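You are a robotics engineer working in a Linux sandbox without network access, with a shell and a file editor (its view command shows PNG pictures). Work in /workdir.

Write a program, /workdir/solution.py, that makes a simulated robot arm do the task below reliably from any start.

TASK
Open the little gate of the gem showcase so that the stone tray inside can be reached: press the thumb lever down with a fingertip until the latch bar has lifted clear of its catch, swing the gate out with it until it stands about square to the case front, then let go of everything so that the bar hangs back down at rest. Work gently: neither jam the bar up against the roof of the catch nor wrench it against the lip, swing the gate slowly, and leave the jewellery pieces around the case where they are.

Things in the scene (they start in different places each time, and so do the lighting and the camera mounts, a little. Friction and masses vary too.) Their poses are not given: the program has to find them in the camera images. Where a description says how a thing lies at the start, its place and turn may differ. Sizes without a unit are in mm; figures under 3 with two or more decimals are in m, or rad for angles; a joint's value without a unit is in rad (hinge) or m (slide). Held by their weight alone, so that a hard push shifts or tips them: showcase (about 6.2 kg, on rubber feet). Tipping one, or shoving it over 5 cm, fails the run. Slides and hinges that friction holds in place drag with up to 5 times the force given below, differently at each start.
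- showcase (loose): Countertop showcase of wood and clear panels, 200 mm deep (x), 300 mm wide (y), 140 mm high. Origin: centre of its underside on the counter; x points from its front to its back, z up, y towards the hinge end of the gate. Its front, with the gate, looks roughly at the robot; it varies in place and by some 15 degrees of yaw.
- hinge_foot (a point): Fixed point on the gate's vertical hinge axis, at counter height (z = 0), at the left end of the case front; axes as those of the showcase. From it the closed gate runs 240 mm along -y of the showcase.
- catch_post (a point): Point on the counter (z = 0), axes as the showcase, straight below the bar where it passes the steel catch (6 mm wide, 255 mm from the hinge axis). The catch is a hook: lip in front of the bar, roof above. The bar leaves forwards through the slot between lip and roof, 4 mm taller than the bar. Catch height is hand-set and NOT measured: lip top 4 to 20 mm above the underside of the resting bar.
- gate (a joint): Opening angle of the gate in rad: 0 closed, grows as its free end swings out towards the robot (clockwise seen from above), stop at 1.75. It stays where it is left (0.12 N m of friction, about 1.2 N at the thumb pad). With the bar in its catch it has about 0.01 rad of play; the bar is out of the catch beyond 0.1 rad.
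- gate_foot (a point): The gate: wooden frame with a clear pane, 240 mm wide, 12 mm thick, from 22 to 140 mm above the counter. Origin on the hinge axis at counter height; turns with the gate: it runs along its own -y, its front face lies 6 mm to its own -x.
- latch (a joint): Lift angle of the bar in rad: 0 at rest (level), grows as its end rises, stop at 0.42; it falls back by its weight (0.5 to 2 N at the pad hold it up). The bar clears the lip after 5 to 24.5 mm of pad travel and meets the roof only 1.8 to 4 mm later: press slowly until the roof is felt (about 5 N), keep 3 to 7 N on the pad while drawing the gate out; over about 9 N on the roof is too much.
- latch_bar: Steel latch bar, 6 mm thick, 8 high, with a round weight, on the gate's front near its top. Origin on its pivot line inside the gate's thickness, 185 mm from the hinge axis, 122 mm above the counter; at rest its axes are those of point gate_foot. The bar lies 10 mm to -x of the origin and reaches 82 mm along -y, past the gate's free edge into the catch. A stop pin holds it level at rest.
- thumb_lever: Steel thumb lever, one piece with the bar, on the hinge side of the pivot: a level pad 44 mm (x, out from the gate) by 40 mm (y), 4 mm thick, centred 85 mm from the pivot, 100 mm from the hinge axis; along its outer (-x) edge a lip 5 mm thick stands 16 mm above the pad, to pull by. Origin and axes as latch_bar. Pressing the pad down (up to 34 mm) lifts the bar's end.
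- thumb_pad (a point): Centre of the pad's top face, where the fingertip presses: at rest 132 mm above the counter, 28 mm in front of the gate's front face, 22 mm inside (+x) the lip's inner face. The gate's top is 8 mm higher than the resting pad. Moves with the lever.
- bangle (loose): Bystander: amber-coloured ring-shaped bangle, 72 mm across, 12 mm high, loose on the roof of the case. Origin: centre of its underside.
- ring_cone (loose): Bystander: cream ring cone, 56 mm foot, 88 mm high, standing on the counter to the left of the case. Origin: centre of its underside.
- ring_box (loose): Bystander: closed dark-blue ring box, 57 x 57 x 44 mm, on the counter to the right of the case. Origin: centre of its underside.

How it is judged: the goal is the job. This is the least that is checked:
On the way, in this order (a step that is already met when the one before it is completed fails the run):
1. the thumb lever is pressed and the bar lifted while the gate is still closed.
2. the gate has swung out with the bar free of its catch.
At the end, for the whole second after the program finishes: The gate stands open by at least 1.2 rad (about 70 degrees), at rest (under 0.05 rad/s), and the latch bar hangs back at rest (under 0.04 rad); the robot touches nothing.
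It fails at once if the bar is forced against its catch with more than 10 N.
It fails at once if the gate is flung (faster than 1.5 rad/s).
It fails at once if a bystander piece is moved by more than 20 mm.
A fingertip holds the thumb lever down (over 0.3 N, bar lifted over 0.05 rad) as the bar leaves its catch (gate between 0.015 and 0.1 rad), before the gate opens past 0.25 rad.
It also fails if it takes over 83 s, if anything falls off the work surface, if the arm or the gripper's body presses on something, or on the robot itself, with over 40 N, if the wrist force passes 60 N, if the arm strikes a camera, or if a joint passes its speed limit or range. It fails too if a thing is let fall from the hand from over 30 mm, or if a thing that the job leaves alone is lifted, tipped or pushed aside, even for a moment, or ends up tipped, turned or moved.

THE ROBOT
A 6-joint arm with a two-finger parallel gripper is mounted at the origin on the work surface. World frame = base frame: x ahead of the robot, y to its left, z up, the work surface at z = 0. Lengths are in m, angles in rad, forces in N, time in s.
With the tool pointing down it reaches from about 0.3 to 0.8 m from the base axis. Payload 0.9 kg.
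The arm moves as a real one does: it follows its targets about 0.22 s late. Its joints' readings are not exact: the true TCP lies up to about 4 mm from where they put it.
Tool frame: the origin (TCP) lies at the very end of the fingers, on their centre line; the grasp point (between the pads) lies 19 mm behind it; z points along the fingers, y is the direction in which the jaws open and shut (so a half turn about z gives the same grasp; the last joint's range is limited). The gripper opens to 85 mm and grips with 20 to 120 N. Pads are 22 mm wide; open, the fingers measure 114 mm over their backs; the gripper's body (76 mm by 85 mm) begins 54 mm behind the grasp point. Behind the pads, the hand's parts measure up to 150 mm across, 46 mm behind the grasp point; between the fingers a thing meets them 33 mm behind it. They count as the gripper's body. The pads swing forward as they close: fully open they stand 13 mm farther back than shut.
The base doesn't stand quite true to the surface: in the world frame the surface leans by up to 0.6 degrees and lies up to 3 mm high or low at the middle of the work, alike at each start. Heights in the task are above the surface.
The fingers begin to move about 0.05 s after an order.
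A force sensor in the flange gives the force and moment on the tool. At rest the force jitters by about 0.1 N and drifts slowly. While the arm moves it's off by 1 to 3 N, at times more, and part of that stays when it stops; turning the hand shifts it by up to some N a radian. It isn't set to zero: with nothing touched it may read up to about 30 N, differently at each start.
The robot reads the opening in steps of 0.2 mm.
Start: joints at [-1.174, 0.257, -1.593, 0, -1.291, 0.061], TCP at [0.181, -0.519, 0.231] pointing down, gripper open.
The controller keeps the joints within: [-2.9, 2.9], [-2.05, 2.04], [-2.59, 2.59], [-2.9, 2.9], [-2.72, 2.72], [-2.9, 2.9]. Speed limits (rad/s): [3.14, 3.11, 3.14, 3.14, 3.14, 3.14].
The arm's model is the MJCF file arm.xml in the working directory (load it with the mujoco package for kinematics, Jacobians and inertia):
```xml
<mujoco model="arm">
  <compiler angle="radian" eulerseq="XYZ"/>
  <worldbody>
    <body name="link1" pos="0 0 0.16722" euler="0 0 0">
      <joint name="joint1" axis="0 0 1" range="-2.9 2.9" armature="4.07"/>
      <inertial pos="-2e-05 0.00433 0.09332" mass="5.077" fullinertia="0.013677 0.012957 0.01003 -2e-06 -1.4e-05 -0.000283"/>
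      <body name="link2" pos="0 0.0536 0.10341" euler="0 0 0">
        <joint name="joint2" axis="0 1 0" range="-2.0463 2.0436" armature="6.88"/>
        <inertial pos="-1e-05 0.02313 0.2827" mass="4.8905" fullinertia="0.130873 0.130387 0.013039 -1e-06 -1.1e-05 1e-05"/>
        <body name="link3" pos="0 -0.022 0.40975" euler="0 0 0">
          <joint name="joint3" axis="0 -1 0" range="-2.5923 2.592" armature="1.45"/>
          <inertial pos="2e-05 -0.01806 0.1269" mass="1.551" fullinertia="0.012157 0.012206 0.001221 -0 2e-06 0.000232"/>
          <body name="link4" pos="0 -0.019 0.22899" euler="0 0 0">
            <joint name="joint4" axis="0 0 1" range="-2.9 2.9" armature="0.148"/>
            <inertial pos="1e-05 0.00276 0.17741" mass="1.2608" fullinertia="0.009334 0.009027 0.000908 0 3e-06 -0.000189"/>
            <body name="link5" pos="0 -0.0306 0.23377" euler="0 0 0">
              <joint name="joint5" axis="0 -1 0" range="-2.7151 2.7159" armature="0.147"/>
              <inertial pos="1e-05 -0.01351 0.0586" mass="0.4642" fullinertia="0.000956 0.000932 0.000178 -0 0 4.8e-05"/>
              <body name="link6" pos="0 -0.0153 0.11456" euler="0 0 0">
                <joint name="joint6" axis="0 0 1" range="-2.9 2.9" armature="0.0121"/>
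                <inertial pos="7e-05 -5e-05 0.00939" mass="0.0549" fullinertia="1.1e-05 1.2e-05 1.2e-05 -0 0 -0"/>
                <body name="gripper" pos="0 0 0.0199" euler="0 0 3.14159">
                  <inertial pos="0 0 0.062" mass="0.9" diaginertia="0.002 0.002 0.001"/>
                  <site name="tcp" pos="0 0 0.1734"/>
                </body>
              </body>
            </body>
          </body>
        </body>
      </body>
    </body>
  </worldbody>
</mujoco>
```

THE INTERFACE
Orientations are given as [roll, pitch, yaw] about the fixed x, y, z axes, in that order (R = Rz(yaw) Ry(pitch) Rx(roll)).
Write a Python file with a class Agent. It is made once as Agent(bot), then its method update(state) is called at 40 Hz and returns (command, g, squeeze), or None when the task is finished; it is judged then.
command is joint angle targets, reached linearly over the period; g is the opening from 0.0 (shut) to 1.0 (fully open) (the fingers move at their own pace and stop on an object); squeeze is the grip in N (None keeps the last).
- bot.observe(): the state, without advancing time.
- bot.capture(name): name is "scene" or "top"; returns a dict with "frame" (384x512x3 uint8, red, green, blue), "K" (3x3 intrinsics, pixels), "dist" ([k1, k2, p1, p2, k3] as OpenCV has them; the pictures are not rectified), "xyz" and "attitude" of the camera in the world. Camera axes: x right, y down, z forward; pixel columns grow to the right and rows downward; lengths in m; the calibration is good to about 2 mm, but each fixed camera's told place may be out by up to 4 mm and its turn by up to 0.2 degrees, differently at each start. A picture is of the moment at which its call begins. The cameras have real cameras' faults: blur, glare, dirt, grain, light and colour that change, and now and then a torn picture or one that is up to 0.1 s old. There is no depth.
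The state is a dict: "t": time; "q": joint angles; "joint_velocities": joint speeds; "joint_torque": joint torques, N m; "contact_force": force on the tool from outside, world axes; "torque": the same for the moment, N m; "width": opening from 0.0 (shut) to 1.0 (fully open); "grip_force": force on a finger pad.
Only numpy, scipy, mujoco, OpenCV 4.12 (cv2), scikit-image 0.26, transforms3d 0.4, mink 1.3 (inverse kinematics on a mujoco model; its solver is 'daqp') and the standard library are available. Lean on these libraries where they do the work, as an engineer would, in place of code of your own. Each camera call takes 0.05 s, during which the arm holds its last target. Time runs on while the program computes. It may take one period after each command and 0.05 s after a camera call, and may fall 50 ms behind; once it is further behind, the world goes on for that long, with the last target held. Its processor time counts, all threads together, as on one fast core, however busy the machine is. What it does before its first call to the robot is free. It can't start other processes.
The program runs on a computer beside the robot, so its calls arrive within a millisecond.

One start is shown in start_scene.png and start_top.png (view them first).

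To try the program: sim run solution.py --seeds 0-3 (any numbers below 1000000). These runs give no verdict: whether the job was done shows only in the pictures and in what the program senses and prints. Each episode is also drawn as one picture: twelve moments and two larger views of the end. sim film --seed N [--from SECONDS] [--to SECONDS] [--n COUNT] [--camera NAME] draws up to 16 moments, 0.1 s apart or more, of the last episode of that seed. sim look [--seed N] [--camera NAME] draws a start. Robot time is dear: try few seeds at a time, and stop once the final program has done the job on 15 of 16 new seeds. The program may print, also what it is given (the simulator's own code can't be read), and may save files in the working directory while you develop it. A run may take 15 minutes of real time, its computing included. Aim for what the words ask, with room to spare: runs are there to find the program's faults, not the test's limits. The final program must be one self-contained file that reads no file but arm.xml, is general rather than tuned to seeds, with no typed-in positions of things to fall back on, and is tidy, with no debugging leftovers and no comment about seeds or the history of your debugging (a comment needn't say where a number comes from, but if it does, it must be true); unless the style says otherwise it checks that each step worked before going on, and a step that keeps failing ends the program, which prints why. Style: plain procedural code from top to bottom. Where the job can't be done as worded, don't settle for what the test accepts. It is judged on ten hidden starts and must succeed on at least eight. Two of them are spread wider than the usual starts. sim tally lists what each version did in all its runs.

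```bash
cd /workdir; ls -la; sim --help; nproc
```

View /workdir/start_scene.png

View /workdir/start_top.png

```text
total 588
drwxr-xr-x  3 agent agent   4096 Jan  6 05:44 .
drwxr-xr-x 23 root  root    4096 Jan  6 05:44 ..
-rw-r--r--  1 agent agent   2078 Jan  1  1970 arm.xml
drwxr-xr-x  2 agent agent   4096 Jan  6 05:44 pics
-rw-r--r--  1 agent agent 247391 Jan  1  1970 start_scene.png
-rw-r--r--  1 agent agent 333008 Jan  1  1970 start_top.png
usage: sim [-h] {run,look,film,tally} ...

positional arguments:
  {run,look,film,tally}

options:
  -h, --help            show this help message and exit
4
```

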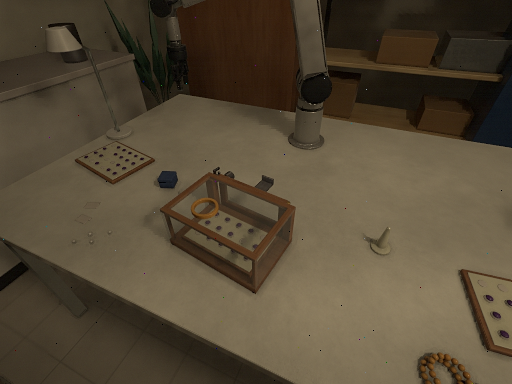

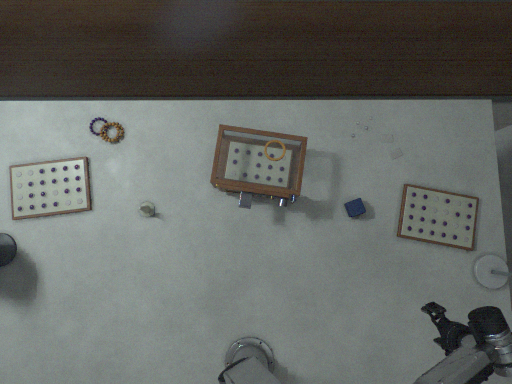

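```bash
cd /workdir; ls pics; for c in run look film tally; do sim $c --help; done; python -c "
import cv2
for n,(x,y) in (('scene',(150,150)),('top',(180,110))):
    im=cv2.imread(f'start_{n}.png');print(im.shape)
    cv2.imwrite(f'/tmp/{n}.png',cv2.resize(im[y:y+150,x:x+160],None,fx=6,fy=6,interpolation=cv2.INTER_CUBIC))
"
```

View /tmp/scene.png

View /tmp/top.png

```text
usage: sim run [-h] [--seeds SEEDS] [--film] program

positional arguments:
  program

options:
  -h, --help     show this help message and exit
  --seeds SEEDS
  --film
usage: sim look [-h] [--seed SEED] [--camera CAMERA]

options:
  -h, --help       show this help message and exit
  --seed SEED
  --camera CAMERA
usage: sim film [-h] [--seed SEED] [--from START] [--to STOP] [--n N]
                [--camera CAMERA]

options:
  -h, --help       show this help message and exit
  --seed SEED
  --from START
  --to STOP
  --n N
  --camera CAMERA
usage: sim tally [-h] [program]

positional arguments:
  program

options:
  -h, --help  show this help message and exit
(384, 512, 3)
(384, 512, 3)
```

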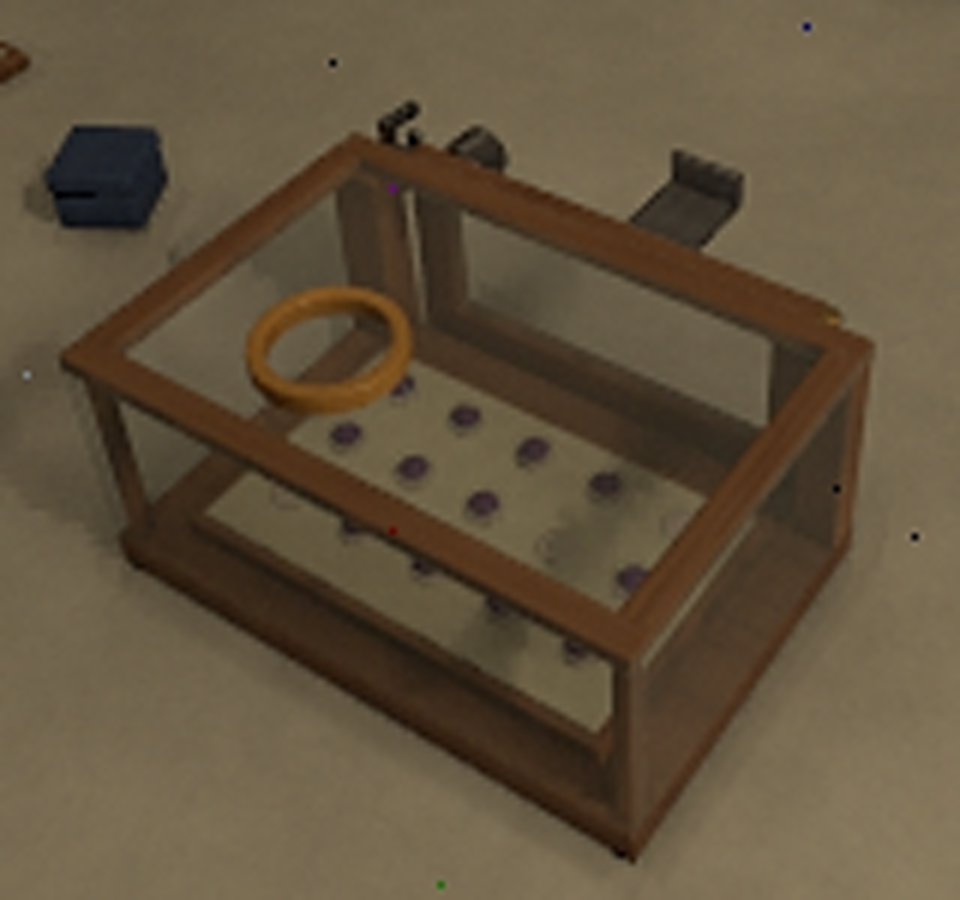

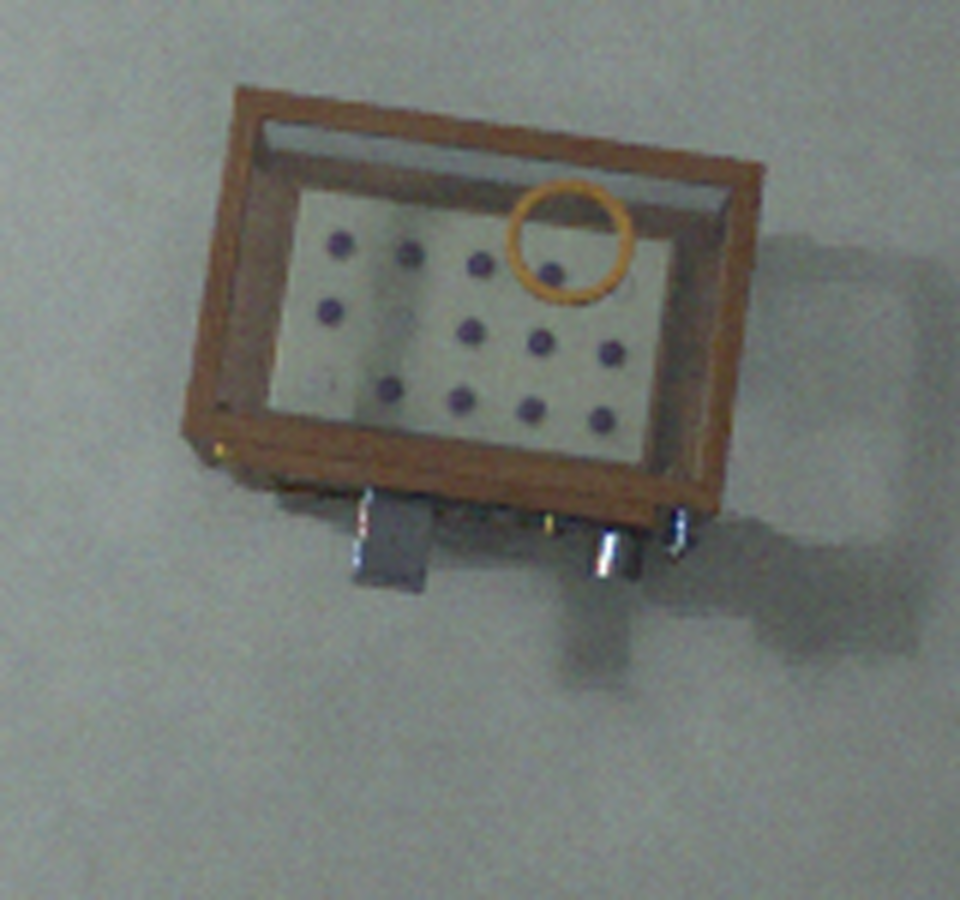

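```bash
cd /workdir; mkdir -p data; cat > grab.py <<'E'
import pickle,glob,time
import numpy as np
class Agent:
    def __init__(s,bot):
        d={n:[bot.capture(n) for _ in range(5)] for n in ('top','scene')}
        d['st']=bot.observe()
        k=int(abs(d['top'][0]['xyz'][0])*1e7)
        pickle.dump(d,open(f'data/g{k}.pkl','wb'))
        print(k)
        for n in ('top','scene'): print({a:np.round(b,4).tolist() for a,b in d[n][0].items() if a!='frame'})
        print(d['st'])
    def update(s,st): return None
E
time sim run grab.py --seeds 0-11; ls data pics
```

```text
seed 0: ran (1.8 s)
  peaks (forces smoothed over 0.04 s; joint_speed as a share of its limit): {'wrist_N': 0.07, 'joint_speed': 0.0}
  printed:
    4396924
    {'K': [[340.168, 0.0, 253.924], [0.0, 340.168, 190.672], [0.0, 0.0, 1.0]], 'dist': [0.0, 0.0, 0.0, 0.0, 0.0], 'xyz': [0.4397, -0.022, 1.2361], 'attitude': [-3.0145, 0.0031, -1.5767]}
    {'K': [[263.6089, 0.0, 255.5], [0.0, 263.6089, 191.5], [0.0, 0.0, 1.0]], 'dist': [-0.0091, 0.0116, 0.0, 0.0, 0.0], 'xyz': [1.1044, 0.2499, 0.6467], 'attitude': [-2.3224, -0.0134, 2.0293]}
    {'t': 0.5, 'q': array([-1.17440969e+00,  2.57654483e-01, -1.59333994e+00,  7.58628221e-05,
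           -1.29109791e+00,  6.06020901e-02]), 'joint_velocities': array([ 1.32004155e-04, -3.97444302e-04, -5.35885061e-04,  7.45514828e-05,
            9.02372009e-04, -2.08089217e-04]), 'joint_torque': array([  0.06180281, -20.46331132,  17.26157588,  -0.53801861,
             0.0729567 ,   0.06905785]), 'contact_force': array([  5.51032107,  10.42155192, -17.79607146]), 'torque': array([ 0.35559492, -0.02187447,  0.10417077]), 'grip_force': 0.0, 'width': 0.9993559718969554}
seed 1: ran (1.8 s)
  peaks (forces smoothed over 0.04 s; joint_speed as a share of its limit): {'wrist_N': 0.07, 'joint_speed': 0.0}
  printed:
    4239037
    {'K': [[340.168, 0.0, 253.924], [0.0, 340.168, 190.672], [0.0, 0.0, 1.0]], 'dist': [0.0, 0.0, 0.0, 0.0, 0.0], 'xyz': [0.4239, -0.0126, 1.2595], 'attitude': [-3.0066, 0.0062, -1.5912]}
    {'K': [[263.6089, 0.0, 255.5], [0.0, 263.6089, 191.5], [0.0, 0.0, 1.0]], 'dist': [-0.0091, 0.0116, 0.0, 0.0, 0.0], 'xyz': [1.1065, 0.2258, 0.6116], 'attitude': [-2.2994, -0.0124, 1.9779]}
    {'t': 0.5, 'q': array([-1.17441736e+00,  2.57638302e-01, -1.59331504e+00,  7.07902229e-05,
           -1.29111825e+00,  6.06181686e-02]), 'joint_velocities': array([-6.17223796e-05, -6.61866036e-04, -1.15096574e-03, -1.33588746e-03,
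            2.37530177e-03, -5.94583774e-04]), 'joint_torque': array([-1.77424310e-02, -2.05060199e+01,  1.73552901e+01, -5.35909767e-01,
           -7.03594183e-02,  2.11826342e-02]), 'contact_force': array([  1.69432275, -10.06282163,  -4.45707443]), 'torque': array([ 0.02698156, -0.0064778 ,  0.02571228]), 'grip_force': 0.0, 'width': 0.9993559718969554}
seed 2: ran (1.8 s)
  peaks (forces smoothed over 0.04 s; joint_speed as a share of its limit): {'wrist_N': 0.07, 'joint_speed': 0.0}
  printed:
    4334436
    {'K': [[340.168, 0.0, 253.924], [0.0, 340.168, 190.672], [0.0, 0.0, 1.0]], 'dist': [0.0, 0.0, 0.0, 0.0, 0.0], 'xyz': [0.4334, 0.0048, 1.2642], 'attitude': [-3.012, -0.0221, -1.5583]}
    {'K': [[263.6089, 0.0, 255.5], [0.0, 263.6089, 191.5], [0.0, 0.0, 1.0]], 'dist': [-0.0091, 0.0116, 0.0, 0.0, 0.0], 'xyz': [1.1236, 0.2559, 0.6334], 'attitude': [-2.3014, 0.0118, 2.0328]}
    {'t': 0.5, 'q': array([-1.17440932e+00,  2.57667605e-01, -1.59329683e+00,  7.52523563e-05,
           -1.29109247e+00,  6.06143443e-02]), 'joint_velocities': array([-0.00075832,  0.00088717, -0.0005252 , -0.00020494,  0.00085287,
           -0.00114215]), 'joint_torque': array([ 7.60375973e-02, -2.04173509e+01,  1.73166512e+01, -5.10696020e-01,
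            6.91273833e-02,  6.70763238e-03]), 'contact_force': array([ -0.38136867,  -3.78933844, -15.33446093]), 'torque': array([ 0.08727922, -0.22649546,  0.05787158]), 'grip_force': 0.0, 'width': 0.9993559718969554}
seed 3: ran (1.8 s)
  peaks (forces smoothed over 0.04 s; joint_speed as a share of its limit): {'wrist_N': 0.07, 'joint_speed': 0.0}
  printed:
    4477520
    {'K': [[340.168, 0.0, 253.924], [0.0, 340.168, 190.672], [0.0, 0.0, 1.0]], 'dist': [0.0, 0.0, 0.0, 0.0, 0.0], 'xyz': [0.4478, -0.0113, 1.2631], 'attitude': [-3.0401, 0.0142, -1.5476]}
    {'K': [[263.6089, 0.0, 255.5], [0.0, 263.6089, 191.5], [0.0, 0.0, 1.0]], 'dist': [-0.0091, 0.0116, 0.0, 0.0, 0.0], 'xyz': [1.1228, 0.2386, 0.6354], 'attitude': [-2.3115, -0.0013, 2.0154]}
    {'t': 0.5, 'q': array([-1.17441153e+00,  2.57656639e-01, -1.59332419e+00,  6.99167673e-05,
           -1.29110199e+00,  6.06066998e-02]), 'joint_velocities': array([-2.53987204e-05,  4.73959294e-04, -8.67847284e-04, -3.79198248e-04,
            1.19554254e-03, -4.45328323e-04]), 'joint_torque': array([ 8.44165251e-03, -2.04528033e+01,  1.72833347e+01, -6.02827560e-01,
            4.70877594e-02, -2.80941518e-02]), 'contact_force': array([ 5.07093048, -0.02160459,  0.37749349]), 'torque': array([-0.00294423, -0.07118643,  0.04054787]), 'grip_force': 0.0, 'width': 0.9993559718969554}
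seed 4: ran (1.8 s)
  peaks (forces smoothed over 0.04 s; joint_speed as a share of its limit): {'wrist_N': 0.07, 'joint_speed': 0.0}
  printed:
    4260525
    {'K': [[340.168, 0.0, 253.924], [0.0, 340.168, 190.672], [0.0, 0.0, 1.0]], 'dist': [0.0, 0.0, 0.0, 0.0, 0.0], 'xyz': [0.4261, -0.0246, 1.2614], 'attitude': [-3.0016, 0.0213, -1.5564]}
    {'K': [[263.6089, 0.0, 255.5], [0.0, 263.6089, 191.5], [0.0, 0.0, 1.0]], 'dist': [-0.0091, 0.0116, 0.0, 0.0, 0.0], 'xyz': [1.1197, 0.2642, 0.6339], 'attitude': [-2.2811, 0.0005, 1.996]}
    {'t': 0.5, 'q': array([-1.17440446e+00,  2.57648258e-01, -1.59331288e+00,  7.42293478e-05,
           -1.29108959e+00,  6.06007018e-02]), 'joint_velocities': array([ 0.00032963,  0.00118323, -0.00082484,  0.00015491,  0.00106608,
           -0.0002232 ]), 'joint_torque': array([ 1.23251249e-01, -2.04562836e+01,  1.72198629e+01, -6.32549245e-01,
            3.80918320e-02, -3.79542916e-03]), 'contact_force': array([-12.53388681,  -0.96449862,  -3.83745492]), 'torque': array([-0.05986763,  0.35031326,  0.09413649]), 'grip_force': 0.0, 'width': 0.9993559718969554}
seed 5: ran (1.8 s)
  peaks (forces smoothed over 0.04 s; joint_speed as a share of its limit): {'wrist_N': 0.07, 'joint_speed': 0.0}
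  printed:
    4345783
    {'K': [[340.168, 0.0, 253.924], [0.0, 340.168, 190.672], [0.0, 0.0, 1.0]], 'dist': [0.0, 0.0, 0.0, 0.0, 0.0], 'xyz': [0.4346, -0.0006, 1.2495], 'attitude': [-3.02, -0.0116, -1.5854]}
    {'K': [[263.6089, 0.0, 255.5], [0.0, 263.6089, 191.5], [0.0, 0.0, 1.0]], 'dist': [-0.0091, 0.0116, 0.0, 0.0, 0.0], 'xyz': [1.1098, 0.2358, 0.6348], 'attitude': [-2.3108, -0.0233, 2.0415]}
    {'t': 0.5, 'q': array([-1.17441256e+00,  2.57636821e-01, -1.59332157e+00,  7.72721584e-05,
           -1.29110328e+00,  6.05906585e-02]), 'joint_velocities': array([-2.42002152e-04, -8.77584268e-04, -4.22474374e-04, -1.82899229e-06,
            5.82617404e-04, -3.24778912e-04]), 'joint_torque': array([ 7.98855782e-03, -2.05057907e+01,  1.72869063e+01, -6.82115451e-01,
            3.03422514e-02,  4.49440131e-02]), 'contact_force': array([  2.65306905, -12.16930232,  -2.45619155]), 'torque': array([-0.82840294, -0.10459063, -0.37195339]), 'grip_force': 0.0, 'width': 0.9993559718969554}
seed 6: ran (1.8 s)
  peaks (forces smoothed over 0.04 s; joint_speed as a share of its limit): {'wrist_N': 0.07, 'joint_speed': 0.0}
  printed:
    4623413
    {'K': [[340.168, 0.0, 253.924], [0.0, 340.168, 190.672], [0.0, 0.0, 1.0]], 'dist': [0.0, 0.0, 0.0, 0.0, 0.0], 'xyz': [0.4623, -0.0271, 1.2502], 'attitude': [-3.0317, 0.0055, -1.5611]}
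    {'K': [[263.6089, 0.0, 255.5], [0.0, 263.6089, 191.5], [0.0, 0.0, 1.0]], 'dist': [-0.0091, 0.0116, 0.0, 0.0, 0.0], 'xyz': [1.1058, 0.2407, 0.6399], 'attitude': [-2.3199, -0.0098, 1.9985]}
    {'t': 0.5, 'q': array([-1.17437473e+00,  2.57645764e-01, -1.59334915e+00,  6.92056477e-05,
           -1.29109865e+00,  6.06279823e-02]), 'joint_velocities': array([-1.59487241e-04,  5.03371264e-04,  2.30018497e-04,  4.41823816e-04,
            1.87754648e-03, -2.91697356e-05]), 'joint_torque': array([ 4.64435285e-02, -2.05596623e+01,  1.72515101e+01, -5.59095277e-01,
            1.98013440e-02, -1.48488608e-02]), 'contact_force': array([-5.32333653, 14.37771032,  1.51904946]), 'torque': array([ 0.44616925,  0.20951599, -0.42643263]), 'grip_force': 0.0, 'width': 0.9993559718969554}
seed 7: ran (1.8 s)
  peaks (forces smoothed over 0.04 s; joint_speed as a share of its limit): {'wrist_N': 0.07, 'joint_speed': 0.0}
  printed:
    4234009
    {'K': [[340.168, 0.0, 253.924], [0.0, 340.168, 190.672], [0.0, 0.0, 1.0]], 'dist': [0.0, 0.0, 0.0, 0.0, 0.0], 'xyz': [0.4234, -0.0203, 1.2417], 'attitude': [-3.0024, 0.0186, -1.5431]}
    {'K': [[263.6089, 0.0, 255.5], [0.0, 263.6089, 191.5], [0.0, 0.0, 1.0]], 'dist': [-0.0091, 0.0116, 0.0, 0.0, 0.0], 'xyz': [1.097, 0.233, 0.61], 'attitude': [-2.2997, 0.0129, 2.0115]}
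    {'t': 0.5, 'q': array([-1.17439254e+00,  2.57640620e-01, -1.59332620e+00,  6.14935036e-05,
           -1.29110282e+00,  6.05919294e-02]), 'joint_velocities': array([ 0.00103098, -0.00125306, -0.00129267, -0.00036851,  0.00125523,
            0.00039448]), 'joint_torque': array([ 7.09695430e-02, -2.04599049e+01,  1.72272977e+01, -5.84070933e-01,
            7.16020754e-02, -1.56619676e-02]), 'contact_force': array([ 2.88861355, -9.90487034,  0.87490678]), 'torque': array([-0.2263113 , -0.07085606, -0.09072097]), 'grip_force': 0.0, 'width': 0.9993559718969554}
seed 8: ran (1.8 s)
  peaks (forces smoothed over 0.04 s; joint_speed as a share of its limit): {'wrist_N': 0.07, 'joint_speed': 0.0}
  printed:
    4541952
    {'K': [[340.168, 0.0, 253.924], [0.0, 340.168, 190.672], [0.0, 0.0, 1.0]], 'dist': [0.0, 0.0, 0.0, 0.0, 0.0], 'xyz': [0.4542, -0.0025, 1.2541], 'attitude': [-3.0328, -0.0237, -1.5464]}
    {'K': [[263.6089, 0.0, 255.5], [0.0, 263.6089, 191.5], [0.0, 0.0, 1.0]], 'dist': [-0.0091, 0.0116, 0.0, 0.0, 0.0], 'xyz': [1.135, 0.2474, 0.609], 'attitude': [-2.2412, 0.0061, 2.0052]}
    {'t': 0.5, 'q': array([-1.17441267e+00,  2.57662824e-01, -1.59334994e+00,  6.00159832e-05,
           -1.29108850e+00,  6.06030210e-02]), 'joint_velocities': array([ 1.82334604e-04,  2.30152521e-04,  5.39435055e-04,  4.16500599e-04,
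            2.31676609e-03, -9.81590918e-05]), 'joint_torque': array([ 5.25806026e-02, -2.04006735e+01,  1.73215074e+01, -6.25472756e-01,
            1.59713345e-02,  2.14467654e-02]), 'contact_force': array([0.14748742, 0.67335394, 8.68214702]), 'torque': array([ 0.15495427, -0.03912257, -0.00324863]), 'grip_force': 0.0, 'width': 0.9993559718969554}
seed 9: ran (1.8 s)
  peaks (forces smoothed over 0.04 s; joint_speed as a share of its limit): {'wrist_N': 0.07, 'joint_speed': 0.0}
  printed:
    4328710
    {'K': [[340.168, 0.0, 253.924], [0.0, 340.168, 190.672], [0.0, 0.0, 1.0]], 'dist': [0.0, 0.0, 0.0, 0.0, 0.0], 'xyz': [0.4329, -0.0134, 1.2625], 'attitude': [-3.0063, 0.0042, -1.597]}
    {'K': [[263.6089, 0.0, 255.5], [0.0, 263.6089, 191.5], [0.0, 0.0, 1.0]], 'dist': [-0.0091, 0.0116, 0.0, 0.0, 0.0], 'xyz': [1.113, 0.256, 0.6203], 'attitude': [-2.2874, -0.0109, 2.0325]}
    {'t': 0.5, 'q': array([-1.17439792e+00,  2.57653003e-01, -1.59332174e+00,  5.60840902e-05,
           -1.29111000e+00,  6.05806617e-02]), 'joint_velocities': array([ 0.00147033,  0.0002172 , -0.00075709, -0.0006322 ,  0.001163  ,
           -0.00057996]), 'joint_torque': array([-2.04969395e-02, -2.04980569e+01,  1.72245848e+01, -5.67177357e-01,
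            6.11700656e-02, -4.18423598e-02]), 'contact_force': array([-5.46495632, -4.14024992, -7.69166268]), 'torque': array([-0.11627284,  0.019583  ,  0.07679087]), 'grip_force': 0.0, 'width': 0.9993559718969554}
seed 10: ran (1.8 s)
  peaks (forces smoothed over 0.04 s; joint_speed as a share of its limit): {'wrist_N': 0.07, 'joint_speed': 0.0}
  printed:
    4605264
    {'K': [[340.168, 0.0, 253.924], [0.0, 340.168, 190.672], [0.0, 0.0, 1.0]], 'dist': [0.0, 0.0, 0.0, 0.0, 0.0], 'xyz': [0.4605, -0.0183, 1.2673], 'attitude': [-3.0542, -0.0042, -1.5442]}
    {'K': [[263.6089, 0.0, 255.5], [0.0, 263.6089, 191.5], [0.0, 0.0, 1.0]], 'dist': [-0.0091, 0.0116, 0.0, 0.0, 0.0], 'xyz': [1.1078, 0.2532, 0.6315], 'attitude': [-2.3334, -0.0088, 2.0344]}
    {'t': 0.5, 'q': array([-1.17440636e+00,  2.57665454e-01, -1.59332310e+00,  8.04290364e-05,
           -1.29110454e+00,  6.05932013e-02]), 'joint_velocities': array([ 0.0001079 ,  0.00020772, -0.00233574,  0.00037562,  0.00037546,
            0.00011202]), 'joint_torque': array([-1.57523530e-02, -2.04191204e+01,  1.72829977e+01, -6.21570245e-01,
            1.24324552e-01, -3.74459200e-02]), 'contact_force': array([ 3.65784493, 18.44310842, 10.79562809]), 'torque': array([-0.23271014,  0.4343795 , -0.66259159]), 'grip_force': 0.0, 'width': 0.9993559718969554}
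seed 11: ran (1.8 s)
  peaks (forces smoothed over 0.04 s; joint_speed as a share of its limit): {'wrist_N': 0.07, 'joint_speed': 0.0}
  printed:
    4318577
    {'K': [[340.168, 0.0, 253.924], [0.0, 340.168, 190.672], [0.0, 0.0, 1.0]], 'dist': [0.0, 0.0, 0.0, 0.0, 0.0], 'xyz': [0.4319, -0.0198, 1.2685], 'attitude': [-3.0133, 0.0197, -1.5773]}
    {'K': [[263.6089, 0.0, 255.5], [0.0, 263.6089, 191.5], [0.0, 0.0, 1.0]], 'dist': [-0.0091, 0.0116, 0.0, 0.0, 0.0], 'xyz': [1.0994, 0.2659, 0.6333], 'attitude': [-2.3019, -0.0094, 2.0438]}
    {'t': 0.5, 'q': array([-1.17438567e+00,  2.57628628e-01, -1.59332438e+00,  7.98289817e-05,
           -1.29110310e+00,  6.06081135e-02]), 'joint_velocities': array([ 1.32794493e-03, -3.10177914e-04, -1.07091140e-04, -2.89647150e-04,
            4.19085167e-05, -2.16554546e-05]), 'joint_torque': array([ -0.02432817, -20.45828314,  17.27339457,  -0.51411923,
            -0.06013769,   0.09371495]), 'contact_force': array([-8.09550502,  5.21129303, -6.56686408]), 'torque': array([ 0.03336904,  0.01005824, -0.0390869 ]), 'grip_force': 0.0, 'width': 0.9993559718969554}
12 run
data:
g4234009.pkl
g4239037.pkl
g4260525.pkl
g4318577.pkl
g4328710.pkl
g4334436.pkl
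g4345783.pkl
g4396924.pkl
g4477520.pkl
g4541952.pkl
g4605264.pkl
g4623413.pkl

pics:

real	0m16.136s
user	0m0.026s
sys	0m0.000s
```

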